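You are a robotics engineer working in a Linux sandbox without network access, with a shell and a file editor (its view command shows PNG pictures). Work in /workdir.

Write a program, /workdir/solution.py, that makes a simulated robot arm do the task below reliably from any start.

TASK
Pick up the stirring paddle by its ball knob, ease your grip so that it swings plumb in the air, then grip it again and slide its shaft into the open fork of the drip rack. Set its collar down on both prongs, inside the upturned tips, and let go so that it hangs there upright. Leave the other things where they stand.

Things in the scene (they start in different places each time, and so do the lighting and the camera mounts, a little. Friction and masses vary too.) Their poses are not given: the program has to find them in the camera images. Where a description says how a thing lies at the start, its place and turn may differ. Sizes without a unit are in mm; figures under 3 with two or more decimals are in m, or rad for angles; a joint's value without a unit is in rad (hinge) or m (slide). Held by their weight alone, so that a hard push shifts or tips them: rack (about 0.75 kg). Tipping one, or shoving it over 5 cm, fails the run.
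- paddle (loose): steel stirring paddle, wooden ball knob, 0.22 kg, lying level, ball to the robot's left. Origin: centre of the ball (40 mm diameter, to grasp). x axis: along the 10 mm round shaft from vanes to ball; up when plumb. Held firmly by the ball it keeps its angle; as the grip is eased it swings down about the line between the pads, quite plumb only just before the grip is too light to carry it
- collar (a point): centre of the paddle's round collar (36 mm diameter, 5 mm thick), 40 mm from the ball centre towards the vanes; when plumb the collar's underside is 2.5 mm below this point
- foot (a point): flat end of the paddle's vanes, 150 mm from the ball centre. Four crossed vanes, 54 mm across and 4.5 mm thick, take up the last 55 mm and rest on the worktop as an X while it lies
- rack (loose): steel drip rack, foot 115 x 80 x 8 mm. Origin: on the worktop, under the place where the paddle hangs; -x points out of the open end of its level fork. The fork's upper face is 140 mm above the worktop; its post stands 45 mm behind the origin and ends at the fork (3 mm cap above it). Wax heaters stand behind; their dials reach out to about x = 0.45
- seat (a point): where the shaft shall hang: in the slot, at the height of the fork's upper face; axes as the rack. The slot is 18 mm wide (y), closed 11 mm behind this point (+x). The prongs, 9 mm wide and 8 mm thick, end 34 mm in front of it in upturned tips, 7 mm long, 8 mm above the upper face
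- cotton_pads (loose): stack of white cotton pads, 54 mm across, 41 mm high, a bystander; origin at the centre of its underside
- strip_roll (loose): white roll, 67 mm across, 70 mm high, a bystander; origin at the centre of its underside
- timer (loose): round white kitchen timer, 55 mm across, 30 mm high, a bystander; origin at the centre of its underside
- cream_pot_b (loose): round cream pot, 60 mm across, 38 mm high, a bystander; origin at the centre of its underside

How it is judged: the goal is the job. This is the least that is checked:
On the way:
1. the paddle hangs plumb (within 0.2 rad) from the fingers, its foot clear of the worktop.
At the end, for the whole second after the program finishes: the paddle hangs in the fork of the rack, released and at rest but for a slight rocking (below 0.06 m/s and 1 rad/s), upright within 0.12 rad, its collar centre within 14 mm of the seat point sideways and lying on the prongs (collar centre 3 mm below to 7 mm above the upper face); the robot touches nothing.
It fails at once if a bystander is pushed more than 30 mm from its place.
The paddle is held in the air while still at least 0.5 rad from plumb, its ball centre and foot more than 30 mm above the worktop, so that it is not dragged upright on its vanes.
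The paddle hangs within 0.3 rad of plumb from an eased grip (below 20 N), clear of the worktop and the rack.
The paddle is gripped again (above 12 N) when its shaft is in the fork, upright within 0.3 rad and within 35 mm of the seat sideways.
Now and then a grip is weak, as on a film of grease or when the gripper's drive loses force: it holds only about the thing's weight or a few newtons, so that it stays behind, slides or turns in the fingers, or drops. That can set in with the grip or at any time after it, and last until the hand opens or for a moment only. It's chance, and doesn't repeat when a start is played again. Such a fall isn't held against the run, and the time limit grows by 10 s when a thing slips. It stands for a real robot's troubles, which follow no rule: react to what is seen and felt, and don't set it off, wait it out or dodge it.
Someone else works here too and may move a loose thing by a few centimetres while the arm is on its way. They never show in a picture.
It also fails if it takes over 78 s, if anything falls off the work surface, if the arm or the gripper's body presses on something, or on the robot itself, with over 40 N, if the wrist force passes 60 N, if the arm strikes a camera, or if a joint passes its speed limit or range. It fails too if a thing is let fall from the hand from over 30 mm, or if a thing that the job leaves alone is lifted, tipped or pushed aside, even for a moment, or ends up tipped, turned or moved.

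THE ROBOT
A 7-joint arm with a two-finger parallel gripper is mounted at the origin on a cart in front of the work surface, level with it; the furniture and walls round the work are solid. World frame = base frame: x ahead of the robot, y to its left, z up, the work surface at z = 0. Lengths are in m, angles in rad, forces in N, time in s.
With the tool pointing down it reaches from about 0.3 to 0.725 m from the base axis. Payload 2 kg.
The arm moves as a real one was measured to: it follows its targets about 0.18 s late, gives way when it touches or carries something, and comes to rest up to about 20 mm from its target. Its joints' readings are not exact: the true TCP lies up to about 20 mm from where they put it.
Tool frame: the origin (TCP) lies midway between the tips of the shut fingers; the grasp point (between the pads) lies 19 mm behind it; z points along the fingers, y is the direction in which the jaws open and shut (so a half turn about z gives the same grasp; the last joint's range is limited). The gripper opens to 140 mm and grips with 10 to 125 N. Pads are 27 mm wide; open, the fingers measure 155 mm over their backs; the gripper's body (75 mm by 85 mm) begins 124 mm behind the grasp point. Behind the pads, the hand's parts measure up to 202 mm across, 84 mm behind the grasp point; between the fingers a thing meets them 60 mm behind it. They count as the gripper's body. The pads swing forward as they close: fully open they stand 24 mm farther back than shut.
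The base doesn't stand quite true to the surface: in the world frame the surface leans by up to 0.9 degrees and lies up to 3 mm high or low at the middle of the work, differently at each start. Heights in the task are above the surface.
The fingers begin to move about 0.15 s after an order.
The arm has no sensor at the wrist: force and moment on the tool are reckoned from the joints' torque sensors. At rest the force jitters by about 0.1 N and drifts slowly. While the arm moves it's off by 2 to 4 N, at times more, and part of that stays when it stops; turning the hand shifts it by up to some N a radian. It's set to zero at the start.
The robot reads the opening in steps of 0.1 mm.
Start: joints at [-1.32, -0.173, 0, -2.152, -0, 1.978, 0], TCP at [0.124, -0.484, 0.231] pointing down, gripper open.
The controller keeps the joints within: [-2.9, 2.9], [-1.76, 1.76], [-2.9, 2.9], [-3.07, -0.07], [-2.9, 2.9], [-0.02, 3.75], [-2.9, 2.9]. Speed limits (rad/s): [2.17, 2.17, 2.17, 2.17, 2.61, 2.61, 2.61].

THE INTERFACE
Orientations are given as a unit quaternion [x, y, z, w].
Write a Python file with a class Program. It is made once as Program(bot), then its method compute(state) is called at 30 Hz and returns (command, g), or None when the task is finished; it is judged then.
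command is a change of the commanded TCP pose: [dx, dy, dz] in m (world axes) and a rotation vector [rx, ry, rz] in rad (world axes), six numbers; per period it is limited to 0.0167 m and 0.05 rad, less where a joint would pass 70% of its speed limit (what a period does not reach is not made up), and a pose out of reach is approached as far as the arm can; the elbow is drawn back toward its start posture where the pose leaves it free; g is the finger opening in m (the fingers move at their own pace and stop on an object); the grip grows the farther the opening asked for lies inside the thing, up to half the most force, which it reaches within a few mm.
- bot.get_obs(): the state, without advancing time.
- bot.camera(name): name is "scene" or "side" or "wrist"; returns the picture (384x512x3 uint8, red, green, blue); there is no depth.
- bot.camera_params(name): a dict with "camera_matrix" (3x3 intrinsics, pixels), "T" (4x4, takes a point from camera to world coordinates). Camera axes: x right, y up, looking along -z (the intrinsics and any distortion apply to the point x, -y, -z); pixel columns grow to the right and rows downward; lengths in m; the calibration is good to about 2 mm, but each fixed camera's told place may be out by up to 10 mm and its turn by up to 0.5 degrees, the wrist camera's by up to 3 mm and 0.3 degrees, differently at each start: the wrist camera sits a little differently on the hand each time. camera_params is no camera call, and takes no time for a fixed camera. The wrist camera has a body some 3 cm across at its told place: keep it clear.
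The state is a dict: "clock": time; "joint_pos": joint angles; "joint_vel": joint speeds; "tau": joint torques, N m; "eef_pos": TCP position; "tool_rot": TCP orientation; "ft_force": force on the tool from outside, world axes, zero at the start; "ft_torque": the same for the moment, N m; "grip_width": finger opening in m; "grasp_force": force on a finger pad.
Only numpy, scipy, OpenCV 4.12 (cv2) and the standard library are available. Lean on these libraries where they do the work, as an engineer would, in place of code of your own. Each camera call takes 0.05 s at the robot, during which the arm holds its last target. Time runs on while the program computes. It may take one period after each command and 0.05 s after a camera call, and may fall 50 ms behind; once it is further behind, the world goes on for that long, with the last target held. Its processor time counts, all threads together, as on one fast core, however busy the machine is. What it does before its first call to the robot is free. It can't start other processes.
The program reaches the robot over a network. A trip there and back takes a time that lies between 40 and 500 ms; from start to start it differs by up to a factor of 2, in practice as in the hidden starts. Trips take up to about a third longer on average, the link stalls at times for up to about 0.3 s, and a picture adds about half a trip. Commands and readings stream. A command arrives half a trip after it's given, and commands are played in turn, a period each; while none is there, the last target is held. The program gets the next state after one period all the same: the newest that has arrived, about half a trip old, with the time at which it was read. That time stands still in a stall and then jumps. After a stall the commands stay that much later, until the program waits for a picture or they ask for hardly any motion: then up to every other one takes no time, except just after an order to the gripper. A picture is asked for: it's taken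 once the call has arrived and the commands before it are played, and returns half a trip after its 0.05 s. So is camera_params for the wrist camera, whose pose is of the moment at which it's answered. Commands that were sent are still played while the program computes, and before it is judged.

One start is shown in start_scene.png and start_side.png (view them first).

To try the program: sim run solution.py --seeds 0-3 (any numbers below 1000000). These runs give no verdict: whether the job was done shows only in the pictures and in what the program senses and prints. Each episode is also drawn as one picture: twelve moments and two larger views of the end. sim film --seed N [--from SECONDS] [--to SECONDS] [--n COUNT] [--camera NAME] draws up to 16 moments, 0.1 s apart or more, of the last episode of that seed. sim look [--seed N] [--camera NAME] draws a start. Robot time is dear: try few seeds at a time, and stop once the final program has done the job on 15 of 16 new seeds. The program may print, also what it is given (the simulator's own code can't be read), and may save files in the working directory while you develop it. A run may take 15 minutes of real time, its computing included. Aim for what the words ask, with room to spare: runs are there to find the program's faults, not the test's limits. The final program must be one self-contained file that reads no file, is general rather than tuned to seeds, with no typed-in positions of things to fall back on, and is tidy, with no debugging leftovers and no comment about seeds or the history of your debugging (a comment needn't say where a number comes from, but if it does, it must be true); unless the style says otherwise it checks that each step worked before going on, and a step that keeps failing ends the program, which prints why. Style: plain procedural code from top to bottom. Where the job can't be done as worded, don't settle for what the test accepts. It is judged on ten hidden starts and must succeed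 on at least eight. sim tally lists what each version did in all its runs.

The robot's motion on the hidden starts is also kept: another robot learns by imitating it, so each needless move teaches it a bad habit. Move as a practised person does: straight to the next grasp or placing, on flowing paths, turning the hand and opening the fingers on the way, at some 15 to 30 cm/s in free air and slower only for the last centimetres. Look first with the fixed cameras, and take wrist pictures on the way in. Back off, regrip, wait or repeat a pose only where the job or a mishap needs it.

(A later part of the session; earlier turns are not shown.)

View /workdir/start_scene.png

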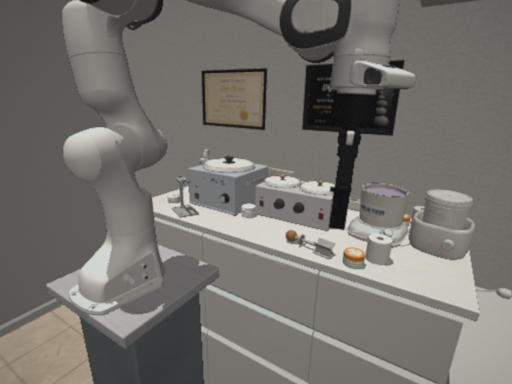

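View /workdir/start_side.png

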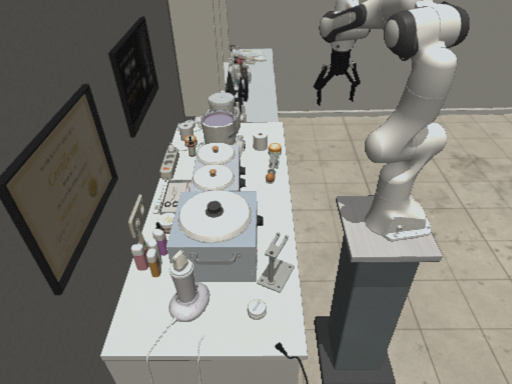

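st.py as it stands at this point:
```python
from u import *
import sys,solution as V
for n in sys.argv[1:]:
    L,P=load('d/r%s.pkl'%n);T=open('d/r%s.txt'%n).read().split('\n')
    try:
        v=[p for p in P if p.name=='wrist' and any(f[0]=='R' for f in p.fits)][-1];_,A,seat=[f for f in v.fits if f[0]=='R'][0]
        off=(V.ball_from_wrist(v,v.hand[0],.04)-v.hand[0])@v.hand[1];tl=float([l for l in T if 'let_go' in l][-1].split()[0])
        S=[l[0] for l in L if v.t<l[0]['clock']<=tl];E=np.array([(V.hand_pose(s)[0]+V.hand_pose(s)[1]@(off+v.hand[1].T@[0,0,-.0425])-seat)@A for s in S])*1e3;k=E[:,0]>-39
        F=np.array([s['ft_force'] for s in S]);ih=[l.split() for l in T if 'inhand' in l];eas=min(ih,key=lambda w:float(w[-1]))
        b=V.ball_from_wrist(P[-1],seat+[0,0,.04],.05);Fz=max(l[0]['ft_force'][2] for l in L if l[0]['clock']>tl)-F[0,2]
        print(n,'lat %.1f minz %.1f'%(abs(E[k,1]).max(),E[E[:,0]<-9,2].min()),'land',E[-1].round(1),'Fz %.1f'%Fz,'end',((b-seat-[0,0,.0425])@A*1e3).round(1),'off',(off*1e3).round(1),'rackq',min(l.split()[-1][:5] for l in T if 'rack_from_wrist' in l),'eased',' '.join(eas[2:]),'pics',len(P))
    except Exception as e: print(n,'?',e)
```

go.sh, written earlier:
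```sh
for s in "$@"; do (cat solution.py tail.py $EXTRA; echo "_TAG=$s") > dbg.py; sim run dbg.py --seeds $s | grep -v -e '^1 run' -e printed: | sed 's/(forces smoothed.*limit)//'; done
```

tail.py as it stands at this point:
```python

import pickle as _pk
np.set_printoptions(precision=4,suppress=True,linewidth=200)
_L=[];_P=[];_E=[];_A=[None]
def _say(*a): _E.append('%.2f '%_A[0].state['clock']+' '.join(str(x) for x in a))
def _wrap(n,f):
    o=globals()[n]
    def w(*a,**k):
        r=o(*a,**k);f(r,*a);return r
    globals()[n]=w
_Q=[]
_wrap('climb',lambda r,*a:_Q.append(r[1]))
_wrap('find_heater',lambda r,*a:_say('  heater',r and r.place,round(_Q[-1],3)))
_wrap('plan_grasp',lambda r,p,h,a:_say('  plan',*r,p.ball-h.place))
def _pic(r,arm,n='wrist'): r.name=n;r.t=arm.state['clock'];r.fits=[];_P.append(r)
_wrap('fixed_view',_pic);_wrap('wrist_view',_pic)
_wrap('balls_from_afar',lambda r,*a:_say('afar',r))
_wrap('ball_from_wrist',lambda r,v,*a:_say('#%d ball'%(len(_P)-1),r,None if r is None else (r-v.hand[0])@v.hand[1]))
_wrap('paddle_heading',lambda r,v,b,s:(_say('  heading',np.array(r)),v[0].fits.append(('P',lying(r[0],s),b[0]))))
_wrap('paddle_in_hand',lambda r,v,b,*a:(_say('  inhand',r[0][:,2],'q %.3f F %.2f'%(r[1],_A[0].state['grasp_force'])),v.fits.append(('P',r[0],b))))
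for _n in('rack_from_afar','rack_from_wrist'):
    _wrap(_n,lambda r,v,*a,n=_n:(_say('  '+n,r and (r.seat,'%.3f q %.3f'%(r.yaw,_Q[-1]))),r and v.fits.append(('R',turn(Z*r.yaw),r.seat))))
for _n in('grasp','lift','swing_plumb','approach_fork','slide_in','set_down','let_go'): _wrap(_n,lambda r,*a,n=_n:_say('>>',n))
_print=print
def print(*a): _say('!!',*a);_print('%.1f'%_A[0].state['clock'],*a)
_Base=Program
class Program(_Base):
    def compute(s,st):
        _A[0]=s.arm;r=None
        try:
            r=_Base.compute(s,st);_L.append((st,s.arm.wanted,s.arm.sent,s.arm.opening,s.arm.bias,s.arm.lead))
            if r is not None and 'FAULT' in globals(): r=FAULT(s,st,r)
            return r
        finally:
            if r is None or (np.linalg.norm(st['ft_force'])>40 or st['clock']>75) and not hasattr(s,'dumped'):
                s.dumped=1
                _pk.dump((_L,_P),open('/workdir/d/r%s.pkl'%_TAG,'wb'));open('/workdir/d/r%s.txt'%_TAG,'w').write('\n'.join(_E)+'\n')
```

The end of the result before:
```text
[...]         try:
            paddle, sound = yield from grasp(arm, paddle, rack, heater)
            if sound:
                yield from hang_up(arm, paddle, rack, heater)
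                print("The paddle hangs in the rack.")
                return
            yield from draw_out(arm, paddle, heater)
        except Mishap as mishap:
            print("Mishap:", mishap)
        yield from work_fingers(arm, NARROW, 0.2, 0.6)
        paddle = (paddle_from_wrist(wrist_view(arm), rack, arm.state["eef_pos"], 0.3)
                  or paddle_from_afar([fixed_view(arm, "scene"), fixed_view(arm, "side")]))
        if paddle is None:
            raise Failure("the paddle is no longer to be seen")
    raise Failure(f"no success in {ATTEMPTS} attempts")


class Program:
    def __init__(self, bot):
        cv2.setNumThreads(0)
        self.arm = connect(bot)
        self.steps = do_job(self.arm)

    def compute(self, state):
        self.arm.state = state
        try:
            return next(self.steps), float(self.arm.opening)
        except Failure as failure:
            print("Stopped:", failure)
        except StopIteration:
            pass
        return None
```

```bash
cd /workdir && sed -n 262,612p solution.py
```

```bash
cd /workdir && sed -i "s/lambda r,p,h,a:/lambda r,p,k,h,a:/" tail.py && bash go.sh 18 19 && cat d/r18.txt && python3 st.py 18 19
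```

```text
                          np.r_[grid[j], yaws[i]], [0.002, 0.002, 0.002 * (len(heights) > 1), 0.03])
    return best[:3], best[3], quality


def find_heater(view, corners, heights, step):
    """The twin heater, facing the robot, or None."""
    facing = np.c_[-Y, Z, -X]
    place, yaw, _ = search(view, HEATER, corners, heights, (-0.03, 0, 0.03, 0.06), step, facing)
    field = edge_field(view, 1.2)
    pose, quality = climb(lambda p: edge_score(view, field, HEATER, turn(Z * p[3]) @ facing, p[:3])[0],
                          np.r_[place, yaw], [0.002, 0.002, 0.002, 0.01])
    return SimpleNamespace(place=pose[:3], rot=turn(Z * pose[3]) @ facing) if quality > 0.06 else None


def rack_from_afar(view):
    """The rack in the side camera's picture, or None."""
    left_half = [[WORK_AREA[0, 0], 0], WORK_AREA[1]]
    yaws = np.pi / 2 + np.arange(-0.8, 0.81, 0.1)
    seat, yaw, quality = search(view, RACK_WITH_POST, left_half, [FORK_HEIGHT], yaws, 0.004)
    return SimpleNamespace(seat=seat, yaw=yaw) if quality > 0.12 else None


def rack_from_wrist(view, expected):
    """The rack in a wrist picture, or None. Height and tilt are fitted too, as the arm's readings are off."""
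    seat, yaw, _ = search(view, RACK, [expected.seat - 0.06, expected.seat + 0.06], expected.seat[2:],
                          expected.yaw + np.arange(-0.35, 0.36, 0.07), 0.003)
    pose = np.r_[seat, yaw, 0, 0]

    def score(p):
        rot = turn([p[4], p[5], 0]) @ turn(Z * p[3])
        return edge_score(view, field, RACK, rot, p[:3])[0] - 10 * p[4:] @ p[4:]

    for blur in (1.6, 0.7):
        field = edge_field(view, blur)
        pose, quality = climb(score, pose, blur * np.array([0.001, 0.001, 0.004, 0.015, 0.012, 0.012]))
    seat = view.origin + 0.99 * (pose[:3] - view.origin)    # the fit reads the range about 1% long
    return SimpleNamespace(seat=seat, yaw=pose[3]) if quality > 0.15 else None


# ---------------------------------------------------------------- arm
# Whatever takes time is a generator that yields one command per period.

LINKS = [(0, 0.333, 0), (0, 0, -1), (0, 0.316, 1), (0.0825, 0, 1),
         (-0.0825, 0.384, -1), (0, 0, 1), (0.088, 0, 1)]        # length, offset, quarter turns of twist
STICTION = np.array([2.5, 4.5, 3.6, 7, 3.6, 15, 9]) * 1e-3      # most that a joint's target leads to overcome friction
LEAD_GAIN = np.array([1.5, 2.8, 2.8, 3, 4.4, 2.6, 5])           # per second
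MOST_BIAS = np.repeat([0.03, 0.2], 3)
JOINT_SPEED = 1.3                                               # the controller drops what goes much beyond this


class Mishap(Exception):
    """A step did not work; the hand may open and try again."""


class Failure(Exception):
    """The job cannot go on."""


def jacobian(state):
    place, rot, columns = np.zeros(3), np.eye(3), []
    for (length, offset, quarters), angle in zip(LINKS, state["joint_pos"]):
        rot = rot @ turn(X * quarters * np.pi / 2)
        place = place + rot @ [length, 0, offset]
        rot = rot @ turn(Z * angle)
        columns.append(np.r_[np.cross(rot[:, 2], state["eef_pos"] - place), rot[:, 2]])
    return np.transpose(columns)


def hand_pose(state):
    return np.array(state["eef_pos"]), Rotation.from_quat(state["tool_rot"]).as_matrix()


def twist(start, end):
    return np.r_[end[0] - start[0], rotvec(end[1] @ start[1].T)]


def shifted(pose, step):
    return pose[0] + step[:3], turn(step[3:]) @ pose[1]


def connect(bot):
    state = bot.get_obs()
    pose = hand_pose(state)
    cameras = {name: bot.camera_params(name) for name in ("scene", "side", "wrist")}
    mount = pose[1].T @ (np.array(cameras["wrist"]["T"])[:3] - np.outer(pose[0], [0, 0, 0, 1]))
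    return SimpleNamespace(bot=bot, state=state, cameras=cameras, mount=mount, opening=state["grip_width"],
                           wanted=pose, sent=pose, history=[(state["clock"], pose)],
                           lead=np.zeros(7), bias=np.zeros(6))


def steer(arm, pose, yielding=False):
    """One command that takes the hand along the wanted poses in spite of joint friction and load.

    Each joint's target leads by up to its stiction in the direction it has to go, and a slow
    integrator removes the rest. A yielding hand does not insist on its height.
    """
    now = arm.state["clock"]
    actual = hand_pose(arm.state)
    errors = [twist(actual, next((p for t, p in reversed(arm.history) if t <= now - lag), arm.history[0][1]))
              for lag in (0.17, 0.37, 0.48)]
    error, travel = np.mean(errors, axis=0), errors[0] - errors[2]
    error[:3] -= travel[:3] * (travel[:3] @ error[:3]) / (travel[:3] @ travel[:3] + 0.0011 ** 2)
    error /= 1 + (np.linalg.norm(travel[:3]) / 0.035) ** 2 + (np.linalg.norm(travel[3:]) / 0.04) ** 2
    error[2] *= not yielding
    error *= np.clip(now - arm.history[-1][0], 0, 2 * DT)
    jac = jacobian(arm.state)
    inverse = np.linalg.pinv(jac)
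    stuck = 1 / (1 + (np.array(arm.state["joint_vel"]) / 0.02) ** 2)
    arm.lead = np.clip(arm.lead + 3.2 * inverse @ twist(arm.wanted, pose) + LEAD_GAIN * stuck * (inverse @ error),
                       -STICTION, STICTION)
    arm.bias = np.clip(arm.bias + np.repeat([1.75, 0.65], 3) * error, -MOST_BIAS, MOST_BIAS)
    command = twist(arm.sent, shifted(pose, jac @ arm.lead + arm.bias))
    command /= max(1, np.linalg.norm(command[:3]) / 0.015, np.linalg.norm(command[3:]) / 0.045,
                   np.abs(inverse @ command).max() / (JOINT_SPEED * DT))
    arm.wanted, arm.sent = pose, shifted(arm.sent, command)
    arm.history = arm.history[-40:] + [(now, pose)]
    return command


def move(arm, points, rot, speed, watch=None):
    """A smooth curve to the last point, drawn towards the ones before it. Stops when watch() is true."""
    start, start_rot = arm.wanted
    curve = BPoly(np.array([start, *points])[:, None], [0, 1])(np.linspace(0, 1, 60))
    lengths = np.r_[0, np.cumsum(np.linalg.norm(np.diff(curve, axis=0), axis=1))]
    swing = rotvec(rot @ start_rot.T)
    joint_way = np.abs(np.linalg.pinv(jacobian(arm.state)) @ np.r_[points[-1] - start, swing]).max()
    duration = max(1.5 * lengths[-1] / speed, np.sqrt(5 * lengths[-1]), 1.5 * np.linalg.norm(swing),
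                   2.1 * joint_way / JOINT_SPEED, 0.2)
    for u in np.linspace(0, 1, round(duration / DT) + 1)[1:]:
        share = u * u * (3 - 2 * u)
        place = np.array([np.interp(share * lengths[-1], lengths, axis) for axis in curve.T])
        yield steer(arm, (place, turn(share * swing) @ start_rot))
        if watch and watch():
            return False
    return True


def settle(arm, tolerance, timeout=2.0, watch=None):
    """Wait for the lagging hand to arrive."""
    for _ in range(round(timeout / DT)):
        if np.linalg.norm(arm.wanted[0] - arm.state["eef_pos"]) < tolerance or (watch and watch()):
            return
        yield steer(arm, arm.wanted)


def work_fingers(arm, opening, duration, wait, done=None):
    """Change the opening evenly and wait for the fingers to follow. The arm's target rests while they press."""
    openings = np.linspace(arm.opening, opening, round(duration / DT) + 2)[1:]
    for period in range(len(openings) + round(wait / DT)):
        if period < len(openings):
            arm.opening = openings[period]
        elif done and done():
            return
        yield np.zeros(6) if arm.state["grasp_force"] > 1 else steer(arm, arm.wanted)


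def fixed_view(arm, name):
    camera = arm.cameras[name]
    return make_view(arm.bot.camera(name), np.array(camera["camera_matrix"]), np.array(camera["T"]), 0.1)


def wrist_view(arm):
    """A wrist picture; its attribute hand is the hand's pose at the moment it was taken."""
    image = arm.bot.camera("wrist")
    arm.state = arm.bot.get_obs()
    hand = shifted(hand_pose(arm.state), -0.06 * jacobian(arm.state) @ arm.state["joint_vel"])
    view = make_view(image, np.array(arm.cameras["wrist"]["camera_matrix"]),
                     hand[1] @ arm.mount + np.outer(hand[0], [0, 0, 0, 1]), 14)
    view.hand = hand
    return view


def calibrate_wrist(arm):
    """Correct the wrist camera's place on the hand from where it sees the tips of the fully open fingers."""
    view = wrist_view(arm)
    place, rot = view.hand
    rows, values = [], []
    for side in (1, -1):
        corner = place + rot @ [-PAD_HALF_WIDTH, side * 0.070, -0.0245]
        u, v = project(view, corner).round().astype(int) - 14
        ys, xs = np.nonzero(view.black[v:v + 28, u:u + 29])
        if len(ys) == 0:
            return
        pixel = [u + side * ((side * xs[ys < ys.min() + 4]).max() + 0.5), v + ys.min() - 0.5]
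        rows.append(np.cross(np.eye(3), rays(view, pixel)))
        values.append(rows[-1] @ (corner - view.origin))
    shift = np.linalg.lstsq(np.vstack(rows), np.hstack(values), rcond=None)[0] @ rot
    if np.abs(shift).max() < 0.005:
        arm.mount[:, 3] += shift


# ---------------------------------------------------------------- the job

WIDE, NARROW, EASED, SNUG, FIRM = 0.080, 0.054, 0.039, 0.0367, 0.030  # finger openings
PAD_STIFFNESS = 11e3                        # N per m of opening, in a light grip
HOVER = 0.115                               # above the grasp, for the first wrist picture
LANE_X = DIALS_X - 0.045                    # the hanging vanes pass the dials along this line
FOOT_CLEARANCE = 0.021                      # while the paddle swings and is carried
ENTRY_LIFT = 0.020                          # collar above the prongs while it passes their tips
SEAT_MARGIN = 0.002                         # midway between the tips and the closed end of the slot
EASED_FORCES = (3.8, 3.0, 2.5, 2.2)         # tried in turn until the paddle hangs plumb
ATTEMPTS = 6
# Pad, finger and knuckle: half width, thickness outside the opening, distance behind the TCP.
HAND_PARTS = [(PAD_HALF_WIDTH, 0.0075, 0), (0.0145, 0.016, 0.045), (0.018, 0.030, 0.072)]


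def tilt(rot):
    return np.arccos(np.clip(rot[2, 2], -1, 1))


def slope_at(ball):
    """The slope of a paddle that has its foot on the worktop and its ball at this height."""
    if ball[2] > 0.13:
        return np.pi / 2
    return np.arcsin((ball[2] - BALL_RADIUS) / PADDLE_LENGTH) if ball[2] > 0.045 else 0.0


def on_rack(ball, rack):
    return np.linalg.norm((ball - rack.seat)[:2]) < 0.045 and ball[2] - rack.seat[2] > 0.025


def paddle_from_afar(views):
    """The paddle in the fixed cameras' pictures, or None."""
    paddle, best = None, 0.05
    for ball in balls_from_afar(views):
        sightings = []
        for view in views:
            pixel = project(view, ball)
            pixel = next((centre for centre, _ in wooden_blobs(view) if np.linalg.norm(centre - pixel) < 10), pixel)
            sightings.append(view.origin + rays(view, pixel) * np.linalg.norm(ball - view.origin))
        heading, quality = paddle_heading(views, sightings, slope_at(ball))
        if quality > best:
            paddle, best = SimpleNamespace(ball=ball, rot=lying(heading, slope_at(ball)), close_up=False), quality
    return paddle


def paddle_from_wrist(view, rack, expected, within, rot=None):
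    """The paddle in a wrist picture, or None. Its turn is measured unless it is given or it hangs on the rack."""
    ball = ball_from_wrist(view, expected, within)
    if ball is None:
        return None
    if on_rack(ball, rack):
        rot = np.eye(3)
    if rot is None:
        heading, quality = paddle_heading([view], [ball], slope_at(ball))
        if quality < 0.02:
            return None
        rot = lying(heading, slope_at(ball))
    return SimpleNamespace(ball=ball, rot=rot, close_up=True)


def update_heater(view, heater, ball):
    """Measure the heater in a wrist picture if the ball lies near it."""
    if heater.place[0] - ball[0] < 0.14 and ball[2] < 0.045:
        heights = ball[2] - BALL_RADIUS + np.array([-0.006, 0, 0.006])
        seen = find_heater(view, [heater.place - 0.05, heater.place + 0.05], heights, 0.003)
        if seen:
            # Its range is best told by the worktop, which it shares with the ball.
            sight = seen.place - view.origin
            heater.place, heater.rot = view.origin + sight * (heights[1] - view.origin[2]) / sight[2], seen.rot


def obstacles(heater, rack):
    """Points on the twin heater, on the rack and along the row of heaters behind the rack."""
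    row = np.reshape(np.meshgrid(DIALS_X + 0.01, np.arange(0.03, 0.3, 0.02), [0.08, 0.16]), (3, -1)).T
    return np.vstack([HEATER_KEEP_OUT @ heater.rot.T + heater.place,
                      RACK_WITH_POST[::6, :3] @ turn(Z * rack.yaw).T + rack.seat, row])


def hand_clearance(places, rots, points):
    """The least gap between the points and the narrowly opened hand, for each of its poses."""
    local = np.float32(points - places[:, None]) @ np.float32(rots)
    wide, across, behind = np.abs(local[..., 0]), np.abs(local[..., 1]), -local[..., 2]
    return np.min([np.maximum(np.maximum(wide - half_width, across - NARROW / 2 - thickness), start - behind).min(1)
                   for half_width, thickness, start in HAND_PARTS], axis=0)


def grasp_poses(paddle, rack, angles):
    """The hand's places, turns and depths on the ball, for rows of lean, pitch and skew.

    The hand leans about the shaft and pitches about the line between the pads. Skew turns that
    line out of square with the shaft. The camera goes as far to the left as the last joint allows.
    """
    outward = unit(paddle.ball * [1, 1, 0])
    axes = unit((paddle.rot.T[2:] if tilt(paddle.rot) > 0.1 else paddle.rot.T[:2]) * [1, 1, 0])
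    camera_side = rack.camera_side if on_rack(paddle.ball, rack) else Y
    ahead = max([*axes, *-axes], key=lambda axis: axis @ camera_side - 2 * (axis @ outward > np.cos(0.45)))
    rots = np.c_[-ahead, np.cross(Z, ahead), -Z] @ Rotation.from_euler("ZXY", angles[:, [2, 0, 1]]).as_matrix()
    # The lowest corner of the fingertips has to stay above the worktop.
    room = BALL_RADIUS - 0.003 - np.abs(rots[:, 2, :2]) @ [PAD_HALF_WIDTH, NARROW / 2 + HAND_PARTS[0][1]]
    depths = np.minimum(0.015, room / -rots[:, 2, 2])
    return paddle.ball + depths[:, None] * rots[:, :, 2], rots, depths


def plan_grasp(paddle, rack, heater, angles):
    """The most upright grasp that has room, near the given angles, and whether it will do for the swing."""
    if tilt(paddle.rot) < 0.1:
        return np.zeros(3), True
    options = np.mgrid[-0.4:0.41:0.05, -0.6:0.61:0.1, -0.5:0.51:0.5].reshape(3, -1).T
    places, rots, depths = grasp_poses(paddle, rack, options)
    usable = (depths > 0.004) & (rots[:, 0, 2] > -0.1)
    options, depths = options[usable], depths[usable]
    clearance = hand_clearance(places[usable], rots[usable], obstacles(heater, rack))
    sound = (depths > 0.008) & (np.abs(options[:, 2]) < 0.1)
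    best = np.argmin(np.abs(options) @ [1, 0.7, 0.3] + 0.4 * np.abs(options - angles).sum(1) + 1.2 * ~sound
                     + 35 * np.maximum(0.014 - clearance, 0) + 500 * np.maximum(0.0065 - clearance, 0))
    return options[best], sound[best]


def holding(arm):
    return FIRM + 0.003 < arm.state["grip_width"] < 2 * BALL_RADIUS + 0.003 and arm.state["grasp_force"] > 0.4


def gripping(arm):
    return holding(arm) and arm.state["grasp_force"] > 15


def reach(arm, points, rot, speed, tolerance):
    """Move the empty hand and wait for it to arrive; back away if it meets something."""
    def blocked():
        return np.linalg.norm(arm.state["ft_force"] - force) > 11

    force, bias = np.array(arm.state["ft_force"]), arm.bias
    if (yield from move(arm, points, rot, speed, blocked)):
        yield from settle(arm, tolerance, 1.2, blocked)
    place, rot = hand_pose(arm.state)
    if blocked() and np.linalg.norm(points[-1] - place) > 0.004:
        arm.wanted, arm.bias, arm.history = (place, rot), bias, [(arm.state["clock"], (place, rot))]
        yield from move(arm, [place - 0.05 * rot[:, 2]], rot, 0.15)
        raise Mishap("the hand met something on its way to the ball")


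def grasp(arm, paddle, rack, heater):
    """Go in on the ball, looking twice on the way, and close on it.

    Returns the paddle as last seen and whether the grasp will do for the swing.
    """
    def aim():
        """The grasp pose, and how far the hand is above it, beside its line and turned from it."""
        (place,), (rot,), _ = grasp_poses(paddle, rack, angles[None])
        gap = (place - arm.wanted[0]) @ rot
        return place, rot, gap[2], np.linalg.norm(gap[:2]), np.linalg.norm(rotvec(rot @ arm.wanted[1].T))

    angles, sound = np.zeros(3), True
    if paddle.close_up or np.linalg.norm((paddle.ball - rack.seat)[:2]) < 0.15:
        angles, sound = plan_grasp(paddle, rack, heater, angles)
    for distance, opening, speed, tolerance in ((HOVER, WIDE, 0.32, 0.02), (0.043, NARROW, 0.15, 0.008)):
        place, rot, height, aside, turned = aim()
        if paddle.close_up and height < distance + 0.01 and aside + 0.02 * turned < 2 * tolerance:
            continue
        arm.opening = opening
```

```text
seed 18: ran (31.07 s, 1.13 s of it while the program computed)
  peaks : {'wrist_N': 7.92, 'joint_speed': 0.5}; upsets: ['paddle was moved 35 mm at 2.8 s']
    29.7 The paddle hangs in the rack.
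seed 18 drawn, picture: /workdir/pics/film_45_18.png
seed 19: ran (23.62 s, 0.84 s of it while the program computed)
  peaks : {'wrist_N': 15.78, 'joint_speed': 0.34}
    22.3 The paddle hangs in the rack.
seed 19 drawn, picture: /workdir/pics/film_46_19.png
0.20 afar [array([ 0.4716, -0.2324,  0.0153]), array([ 0.4076, -0.5256,  0.02  ])]
0.20   heading [2.0043 0.3186]
0.20   heading [2.7515 0.0731]
0.20   rack_from_afar (array([0.3894, 0.2096, 0.14  ]), '1.312 q 0.355')
0.20   heater [ 0.551  -0.187   0.0005] 0.341
0.20 >> grasp
3.83 #3 ball [ 0.5016 -0.2308  0.023 ] [ 0.0217 -0.0305  0.0857]
3.83   heading [1.9953 0.0896]
3.83   heater [ 0.5431 -0.2076 -0.0054] 0.129
3.83   plan [ 0.25  0.3  -0.5 ] False [-0.0386 -0.0242  0.02  ]
6.40 #4 ball [ 0.5026 -0.2266  0.0251] [ 0.0025 -0.0073  0.0389]
11.31 #5 ball [ 0.4378 -0.2269  0.0249] [ 0.0051 -0.0031 -0.0053]
11.31   heading [2.009  0.0904]
11.31 >> grasp
11.31   plan [0. 0. 0.] True [-0.1033 -0.0245  0.0198]
16.60 >> lift
17.62 #6 ball [ 0.4425 -0.2269  0.0756] [-0.002  -0.0001 -0.0111]
17.62   inhand [-0.3885  0.9214 -0.0133] q 0.077 F 61.45
18.67 >> swing_plumb
20.07 #7 ball [ 0.3985 -0.1912  0.1679] [-0.0034 -0.0001 -0.0106]
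20.07   inhand [ 0.0474 -0.03    0.9984] q 0.159 F 7.03
20.95 #8 ball [ 0.3987 -0.1909  0.1677] [-0.0034 -0.0001 -0.0105]
20.95   inhand [ 0.0473 -0.0063  0.9989] q 0.155 F 26.61
22.76 >> approach_fork
22.93 #9 ball [0.3659 0.115  0.2012] [-0.0034 -0.0001 -0.0108]
22.93   rack_from_wrist (array([0.4003, 0.1958, 0.1466]), '1.302 q 0.423')
24.15 #10 ball [0.3837 0.1431 0.2111] [-0.0033 -0.0001 -0.0105]
24.15   rack_from_wrist (array([0.4013, 0.1935, 0.1503]), '1.307 q 0.412')
24.15 >> slide_in
26.55 >> set_down
26.76 #11 ball [0.4013 0.1903 0.2139] [-0.0031 -0.0002 -0.01  ]
28.32 >> let_go
29.73 #12 ball [0.4025 0.1908 0.19  ] [-0.0008  0.0068  0.0529]
29.73 !! The paddle hangs in the rack.
18 lat 3.0 minz 16.7 land [-2.3  0.7 -3.7] Fz 4.2 end [-2.2 -1.8 -2.8] off [ -3.3  -0.1 -10.5] rackq 0.412 eased [ 0.0474 -0.03 0.9984] q 0.159 F 7.03 pics 13
19 lat 1.5 minz 19.7 land [-0.3 -1.1 -1.6] Fz 6.9 end [-0.5 -1.8 -2.3] off [-0.9 -1.7 -8.9] rackq 0.402 eased [-0.028 0.0387 0.9989] q 0.142 F 3.17 pics 14
```

```bash
cd /workdir && cat d/r19.txt; cat tr.py; python3 tr.py 19 3 23 6
```

View /workdir/pics/film_46_19.png

```text
0.38 afar [array([ 0.4505, -0.2037,  0.0138])]
0.38   heading [1.4659 0.3687]
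0.38   rack_from_afar (array([0.4078, 0.2471, 0.14  ]), '1.405 q 0.338')
0.38   heater [ 0.5186 -0.1834 -0.0002] 0.333
0.38 >> grasp
3.95 #3 ball [ 0.4493 -0.2279  0.015 ] [ 0.0301 -0.0103  0.0924]
3.95   heading [1.4443 0.2178]
3.95   heater [ 0.5446 -0.2062 -0.0126] 0.138
3.95   plan [0.1 0.  0. ] True [-0.093  -0.0234  0.02  ]
5.26 #4 ball [ 0.4496 -0.2245  0.0163] [-0.0082 -0.0043  0.0237]
5.26   heading [1.4547 0.1627]
7.06 >> lift
8.01 #5 ball [ 0.461  -0.2332  0.0724] [ 0.0004 -0.0016 -0.0121]
8.01   inhand [ 0.0895  0.996  -0.0029] q 0.119 F 61.43
9.07 >> swing_plumb
10.52 #6 ball [ 0.4016 -0.1889  0.1609] [-0.0009 -0.0017 -0.0116]
10.52   inhand [-0.0194  0.122   0.9923] q 0.083 F 7.51
11.21 #7 ball [ 0.4016 -0.1887  0.1615] [-0.0012 -0.0016 -0.0121]
11.21   inhand [-0.0244  0.0793  0.9966] q 0.121 F 4.01
11.82 #8 ball [ 0.4017 -0.1888  0.1611] [-0.001  -0.0017 -0.0117]
11.82   inhand [-0.028   0.0387  0.9989] q 0.142 F 3.17
12.80 #9 ball [ 0.4018 -0.1887  0.1616] [-0.0012 -0.0017 -0.012 ]
12.80   inhand [-0.0236  0.0881  0.9958] q 0.110 F 28.40
14.93 >> approach_fork
15.23 #10 ball [0.3935 0.1516 0.2014] [-0.001  -0.0016 -0.0091]
15.23   rack_from_wrist (array([0.4105, 0.2358, 0.1456]), '1.395 q 0.422')
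16.54 #11 ball [0.3981 0.1801 0.2066] [-0.0009 -0.0017 -0.0089]
16.54   rack_from_wrist (array([0.4112, 0.2362, 0.1437]), '1.392 q 0.402')
16.54 >> slide_in
18.68 >> set_down
18.90 #12 ball [0.4105 0.2337 0.2049] [-0.0005 -0.0017 -0.0081]
20.61 >> let_go
22.27 #13 ball [0.4129 0.2354 0.1839] [0.0021 0.0014 0.052 ]
22.27 !! The paddle hangs in the rack.
from u import *
import sys,solution as V
L,P=load('d/r%s.pkl'%sys.argv[1]);a,b=map(float,sys.argv[2:4])
for s,w,c,g,bi,le in L[::int(sys.argv[4])]:
    if a<s['clock']<b: print('%.2f'%s['clock'],(w[0]*1e3).round(1),'err',(V.twist(w,V.hand_pose(s))*1e3).round(1),'off',((c[0]-w[0])*1e3).round(),'F',s['ft_force'].round(1),'%.1f %.1f %.1f'%(g*1e3,s['grip_width']*1e3,s['grasp_force']))
3.04 [ 441.7 -211.2  134.6] err [-86.7 -75.6  47.1  -7.9   9.  100.2] off [ 2.  3. -3.] F [ 2.2  0.5 -1.1] 80.0 80.0 0.0
3.24 [ 450.3 -203.8  116.7] err [-53.6 -40.3  47.1 -10.4   7.5  77.1] off [ 1.  2. -3.] F [ 0.9  2.3 -1.7] 80.0 80.0 0.0
3.42 [ 450.5 -203.7  113.8] err [-26.3 -10.   29.9  -3.    2.   44. ] off [ 2.  1. -2.] F [ 0.4  1.6 -0.2] 80.0 80.0 0.0
4.15 [ 450.3 -204.9  110.3] err [-1.7  3.8  2.5  2.2  3.7  7.2] off [ 1. -3. -2.] F [ 0.1  2.  -1.4] 54.0 80.0 0.0
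4.35 [ 448.8 -212.7   88.6] err [ 0.3 11.8 24.5  5.5 34.3 13.4] off [ 2. -4. -2.] F [ 0.3  2.6 -0.7] 54.0 79.1 0.0
4.56 [ 447.1 -222.4   61.1] err [ 2.1 13.4 45.7 11.1 61.5  4.9] off [ 2. -4. -2.] F [ 0.9  2.7 -1.6] 54.0 54.0 0.0
4.76 [ 446.3 -227.5   44.7] err [ 3.3  7.5 39.9  8.9 52.5 -9.8] off [ 2. -4. -2.] F [-0.8  1.8  0.3] 54.0 54.0 0.0
4.96 [ 446.4 -227.5   44.3] err [ -0.2  -1.8  11.5   3.8  23.6 -17.5] off [ 1. -3. -2.] F [ 1.4  1.5 -1.1] 54.0 54.0 0.0
5.39 [ 446.8 -227.    40.6] err [ -2.7  -3.3  -0.8   4.2  15.1 -16.8] off [ 3. -0. -0.] F [ 2.   2.1 -0.6] 54.0 54.0 0.0
5.59 [ 448.1 -225.7   29.3] err [ -3.1  -3.7  10.6   3.4  14.  -17.1] off [5. 3. 0.] F [ 1.8  1.5 -1.2] 54.0 54.0 0.0
5.78 [ 449.7 -224.9   15.7] err [ -1.5  -0.9  23.5   0.4   9.3 -11.2] off [5. 3. 1.] F [ 1.3  0.2 -1.3] 54.0 54.0 0.0
5.99 [ 450.7 -224.7    5.2] err [ 0.1  4.  24.6  0.2  3.  -4.7] off [3. 1. 0.] F [-0.3 -0.3 -1.6] 54.0 54.0 0.0
6.19 [ 451.  -224.7    2.8] err [ 0.1  4.6 12.9  3.3  1.8 -4.9] off [ 3. -1.  0.] F [ 1.7  1.4 -2. ] 54.0 54.0 0.0
6.39 [ 451.  -224.7    2.8] err [-1.4  2.6  2.   5.5  3.8 -8.6] off [ 3. -2.  0.] F [ 2.1  1.4 -0.6] 54.0 54.0 0.0
6.58 [ 451.  -224.7    2.8] err [-0.8  2.3  1.9  3.8  3.  -7.6] off [ 3. -3.  0.] F [1.  2.5 1.7] 44.4 54.0 0.9
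6.79 [ 451.  -224.7    2.8] err [-2.1  2.1  2.1  2.7  5.3 -7. ] off [ 3. -3.  0.] F [-1.1  3.7  3.5] 34.8 49.4 1.4
6.99 [ 451.  -224.7    2.8] err [-4.6  1.7  2.3  2.6  9.3 -7. ] off [ 3. -3.  0.] F [-6.6  7.3 13.9] 30.0 40.0 8.0
7.19 [ 451.  -224.7   16.7] err [ -5.1   1.7 -11.2   1.5  10.2  -6. ] off [ 4. -2.  4.] F [-4.7  5.6  8.5] 30.0 36.2 61.9
7.39 [ 451.  -224.7   48.8] err [ -4.9   1.6 -43.2   0.5  10.3  -5.3] off [ 8. -4.  5.] F [-0.3  2.5 -2.1] 30.0 36.2 61.4
7.59 [ 451.  -224.7   62.8] err [  2.8  -3.5 -46.1  -5.8   2.3  -2.8] off [ 8. -4.  5.] F [ 0.6  0.2 -5.7] 30.0 36.2 61.4
7.78 [ 450.9 -224.6   63.4] err [  8.3  -7.9 -19.8 -10.4   0.3  -1.7] off [ 4. -1.  4.] F [ 0.4 -0.3 -3.4] 30.0 36.2 61.4
8.21 [ 446.  -221.5   87.7] err [ 14.4 -10.4 -26.4 -18.1 -27.1  -0.1] off [3. 3. 6.] F [-0.4  1.3 -5.1] 30.0 36.2 61.4
8.41 [ 433.  -213.1  128.3] err [ 22.4 -14.9 -65.7 -14.9 -49.7   2.3] off [1. 4. 6.] F [ 0.5  0.2 -6.4] 30.0 36.2 61.4
8.61 [ 411.1 -198.9  153.7] err [ 33.3 -19.3 -66.5  -2.8 -45.1  12.5] off [-6.  8. -0.] F [ 0.3  2.  -5.3] 30.0 36.2 61.4
8.81 [ 403.4 -194.   155.2] err [ 22.6 -10.5 -27.3   8.5 -14.8  18.9] off [-6.  7. -0.] F [ 0.1  1.9 -3.9] 30.0 36.2 61.4
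8.99 [ 403.4 -194.   155.2] err [ 7.3  1.2 -5.1  9.1  0.5 18.7] off [-7.  6.  0.] F [ 0.2  3.  -2.8] 30.0 36.2 61.5
9.21 [ 403.4 -194.   155.2] err [-0.6  5.6 -4.3  9.4  3.6 16.8] off [-7.  5.  0.] F [ 0.9  0.7 -4.3] 37.5 36.2 61.5
9.41 [ 403.4 -194.   155.2] err [-3.3  4.9 -6.  12.3  6.6 12.9] off [-7.  5.  0.] F [ 0.4  0.6 -3.9] 37.8 37.5 32.8
9.61 [ 403.4 -194.   155.2] err [-3.5  4.5 -5.9 12.3  6.5 13.1] off [-7.  5.  0.] F [ 0.2  1.1 -3.7] 38.2 37.8 26.8
9.81 [ 403.4 -194.   155.2] err [-3.6  4.2 -5.9 11.3  6.9 13.5] off [-7.  5.  0.] F [ 0.3  1.2 -4.3] 38.5 38.2 21.1
10.01 [ 403.4 -194.   155.2] err [-3.2  5.1 -5.9 12.1  6.6 13.8] off [-7.  5.  0.] F [ 1.1  1.  -4. ] 38.9 38.5 15.8
10.21 [ 403.4 -194.   155.2] err [-3.5  4.6 -5.9 10.2  7.5 14.2] off [-7.  5.  0.] F [ 1.2  0.6 -4.5] 39.0 38.8 11.0
10.68 [ 403.4 -194.   155.2] err [-3.6  4.4 -5.8 10.3  7.3 13.9] off [-7.  5.  0.] F [ 0.8  0.7 -4.8] 39.3 39.1 7.5
10.88 [ 403.4 -194.   155.2] err [-3.5  4.5 -5.8 10.3  7.3 14. ] off [-7.  5.  0.] F [ 0.4  0.7 -5. ] 39.3 39.2 6.6
11.31 [ 403.4 -194.   155.2] err [-3.5  4.5 -5.7 10.4  7.2 13.9] off [-7.  5.  0.] F [ 0.5  0.6 -4.7] 39.4 39.3 4.0
11.51 [ 403.4 -194.   155.2] err [-3.6  4.3 -5.7 10.   7.4 14. ] off [-7.  5.  0.] F [ 0.4  0.8 -4.7] 39.4 39.5 3.7
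11.92 [ 403.4 -194.   155.2] err [-3.5  4.4 -5.7 10.   7.3 13.9] off [-7.  5.  0.] F [ 0.7  0.6 -4.4] 38.6 39.5 3.2
12.12 [ 403.4 -194.   155.2] err [-3.6  4.3 -5.7  9.9  7.3 13.9] off [-7.  5.  0.] F [ 0.7  0.8 -4.3] 37.3 39.3 4.9
12.31 [ 403.4 -194.   155.2] err [-3.5  4.4 -5.7 10.   7.3 14. ] off [-7.  5.  0.] F [ 1.   0.6 -4.2] 36.7 39.1 7.4
12.87 [ 403.4 -191.2  155.2] err [-3.6  1.5 -5.7  9.1  7.  13.7] off [-6.  5.  2.] F [ 1.   0.8 -4.4] 36.7 37.8 28.4
13.07 [ 403.5 -170.4  155.3] err [ -3.6 -19.1  -5.7   3.3   5.2  12.2] off [-4.  5.  4.] F [ 0.8  0.8 -4.3] 36.7 37.8 28.4
13.27 [ 403.6 -133.6  155.6] err [ -1.4 -51.1  -6.   -7.    2.    6.3] off [-3.  5.  5.] F [ 2.1  0.4 -2.7] 36.7 37.8 28.4
13.46 [403.4 -85.7 156.6] err [  2.2 -80.   -6.5 -20.3   3.2   3.9] off [-4.  5.  6.] F [ 1.3 -0.4 -3.6] 36.7 37.8 28.4
13.67 [402.8 -31.7 158.7] err [  5.6 -90.1  -6.4 -25.6   4.4   4. ] off [-5.  4.  6.] F [-0.6 -0.1 -3.7] 36.7 37.8 28.4
13.87 [401.5  23.4 162.3] err [  6.7 -92.2  -7.  -29.1   3.5   4.9] off [-5.  3.  7.] F [ 1.1  1.2 -2.8] 36.7 37.8 28.4
14.07 [399.3  74.7 168. ] err [  6.4 -87.8  -9.1 -31.8   2.1   5.4] off [-6.  2.  7.] F [ 2.   1.4 -3.9] 36.7 37.8 26.4
14.27 [396.1 116.7 176. ] err [  5.9 -75.7 -13.  -32.9   0.5   6.3] off [ 0.  2. 13.] F [ 2.6  1.7 -4.1] 36.7 37.7 27.2
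14.47 [392.2 144.3 185.2] err [  5.3 -56.8 -17.6 -33.6  -6.1   7.6] off [-0.  2. 13.] F [ 0.6  0.8 -5.2] 36.7 37.7 27.2
14.67 [390.  153.5 190.5] err [  6.2 -29.5 -11.  -28.5 -14.1   9.7] off [-1.  2. 13.] F [ 0.1  0.9 -4.7] 36.7 37.7 27.2
14.79 [390.  153.5 190.5] err [  4.2 -14.1  -4.5 -24.4 -14.   11.3] off [-1.  2. 13.] F [ 0.2  0.2 -3.9] 36.7 37.7 27.2
15.46 [392.4 159.7 193.3] err [ -0.6  -8.2  -0.  -11.6 -12.4   7.7] off [-3.  3.  8.] F [ 1.9  1.5 -4.5] 36.7 37.7 27.2
15.66 [397.4 174.8 198.2] err [ -7.  -21.6  -5.  -11.   -9.7   7.1] off [-4.  3.  7.] F [ 1.2  0.8 -3.1] 36.7 37.7 27.2
15.86 [399.  181.7 199. ] err [ -9.7 -18.3  -3.9  -7.8  -9.8   4.2] off [-2.  3.  7.] F [ 0.5  1.1 -4.1] 36.7 37.7 27.2
16.06 [399.  181.7 199. ] err [ -7.5  -2.3  -0.3  -2.2 -10.6   3.7] off [-1.  2.  7.] F [ 0.2  2.4 -5.1] 36.7 37.7 27.2
16.26 [399.  181.7 199. ] err [-5.5  2.1 -0.4  1.3 -5.8  3. ] off [1. 1. 7.] F [-0.3  2.3 -2.9] 36.7 37.7 27.2
16.75 [399.8 184.7 197.4] err [-2.1 -4.4  0.3  1.2 -0.6  1. ] off [7. 3. 9.] F [-0.4  2.7 -3.3] 36.7 37.7 27.2
16.95 [400.8 190.2 197.3] err [-2.8 -8.7  0.7  0.1 -1.1  2. ] off [ 9.  5. 10.] F [-0.3  2.3 -2.4] 36.7 37.7 27.2
17.15 [401.9 196.1 197.3] err [-2.5 -9.1  2.4  1.1 -2.1  1.5] off [12.  5. 10.] F [ 1.  1. -3.] 36.7 37.7 27.2
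17.35 [403.  202.  197.3] err [-2.3 -8.9  3.4  1.7 -1.7  1.3] off [12.  5.  9.] F [ 0.1  1.8 -4.7] 36.7 37.7 27.2
17.54 [404.  207.9 197.3] err [-1.9 -9.4  3.7  1.6 -0.9  1. ] off [12.  5.  8.] F [-0.3  1.4 -4.6] 36.7 37.7 27.2
17.75 [405.1 213.8 197.3] err [-1.6 -9.3  2.7  1.5 -0.3  0.8] off [12.  6.  7.] F [ 0.3 -0.  -4.7] 36.7 37.7 27.2
17.95 [406.2 219.7 197.3] err [-1.6 -9.3  1.3  1.3  0.5  0.7] off [12.  6.  6.] F [-0.2 -0.4 -4.3] 36.7 37.7 27.2
18.15 [407.2 225.6 197.3] err [-1.7 -9.3  0.3  1.1  1.   0.7] off [12.  6.  6.] F [ 0.5  0.1 -4.7] 36.7 37.7 27.2
18.35 [408.2 230.8 197.3] err [-1.7 -8.6 -0.2  1.   1.3  0.7] off [12.  6.  6.] F [ 1.3  0.6 -4.2] 36.7 37.7 27.2
18.55 [408.7 233.7 197.3] err [-1.3 -5.7 -0.3  0.9  1.4  0.6] off [12.  6.  6.] F [-0.1  0.6 -4.1] 36.7 37.7 27.2
18.98 [408.8 234.6 194.5] err [0.2 0.4 2.4 0.6 2.5 1. ] off [ 6.  3. -1.] F [-0.1  1.  -4.1] 36.7 37.7 27.2
19.18 [408.8 234.6 189.1] err [0.2 0.6 7.1 0.2 4.  1. ] off [ 6.  3. -1.] F [-0.   0.5 -3.6] 36.7 37.7 27.2
19.36 [408.8 234.6 185.4] err [-0.9  0.1  5.9 -3.1 13.4  2.2] off [ 6.  3. -1.] F [-0.   3.  -3.1] 36.7 37.7 27.2
19.57 [408.8 234.6 182.6] err [-0.4  0.2  2.3 -4.4 17.   3.3] off [ 6.  3. -1.] F [ 0.3  1.7 -2.9] 36.7 37.7 27.2
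19.77 [408.8 234.6 179.8] err [-0.1  0.3  1.5 -4.3 16.2  4.4] off [ 7.  2. -0.] F [ 0.3  2.1 -2.2] 36.7 37.7 27.2
19.98 [408.8 234.6 177. ] err [-0.   0.2  1.9 -3.5 13.7  5.1] off [ 7.  2. -1.] F [ 0.4  1.2 -2. ] 36.7 37.7 27.2
20.18 [408.8 234.6 174.2] err [-0.   0.   2.1 -3.  11.5  4.1] off [ 6.  2. -1.] F [ 0.6  2.  -3.2] 36.7 37.7 27.2
20.37 [408.8 234.6 171.4] err [ 0.5  0.6  4.5 -1.8  9.1  2.7] off [ 6.  2. -1.] F [-0.2  1.8 -1.1] 36.7 37.7 27.3
20.57 [408.8 234.6 168.6] err [1.5 1.1 7.1 0.3 5.9 1.2] off [ 6.  2. -0.] F [0.1 1.4 0.4] 36.7 37.7 27.5
20.77 [408.8 234.6 171.6] err [2.4 1.7 4.  2.2 2.8 0.7] off [ 3. -0.  6.] F [0.6 1.1 2.6] 49.7 37.7 27.7
20.98 [408.8 234.6 171.6] err [2.5 1.5 3.7 1.7 2.3 0.5] off [-0. -2.  3.] F [ 0.9  2.  -1. ] 54.0 41.3 0.0
21.18 [408.8 234.6 173.5] err [ 2.2  0.4  1.1 -1.9  2.3  0.1] off [-1. -3.  4.] F [ 1.6  1.8 -1.2] 58.0 53.3 0.0
21.38 [408.8 234.6 195.3] err [  0.1  -1.1 -23.1  -5.5   6.5   0.5] off [ 3. -4.  7.] F [ 2.1  1.9 -1.4] 58.0 58.0 0.0
21.57 [408.8 234.6 223. ] err [  0.7  -1.9 -49.1  -5.7   2.6  -0.1] off [ 4. -5.  7.] F [ 0.9  1.3 -2.7] 58.0 58.0 0.0
21.77 [408.8 234.6 233.6] err [  5.5  -3.  -40.4  -0.4 -11.1  -6.8] off [ 3. -5.  7.] F [ 2.1  1.1 -3.1] 58.0 58.0 0.0
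21.98 [408.8 234.6 233.6] err [  6.9  -3.7 -10.8   4.2 -17.7 -10.1] off [ 1. -4.  7.] F [ 2.5 -1.3 -1.6] 58.0 58.0 0.0
```

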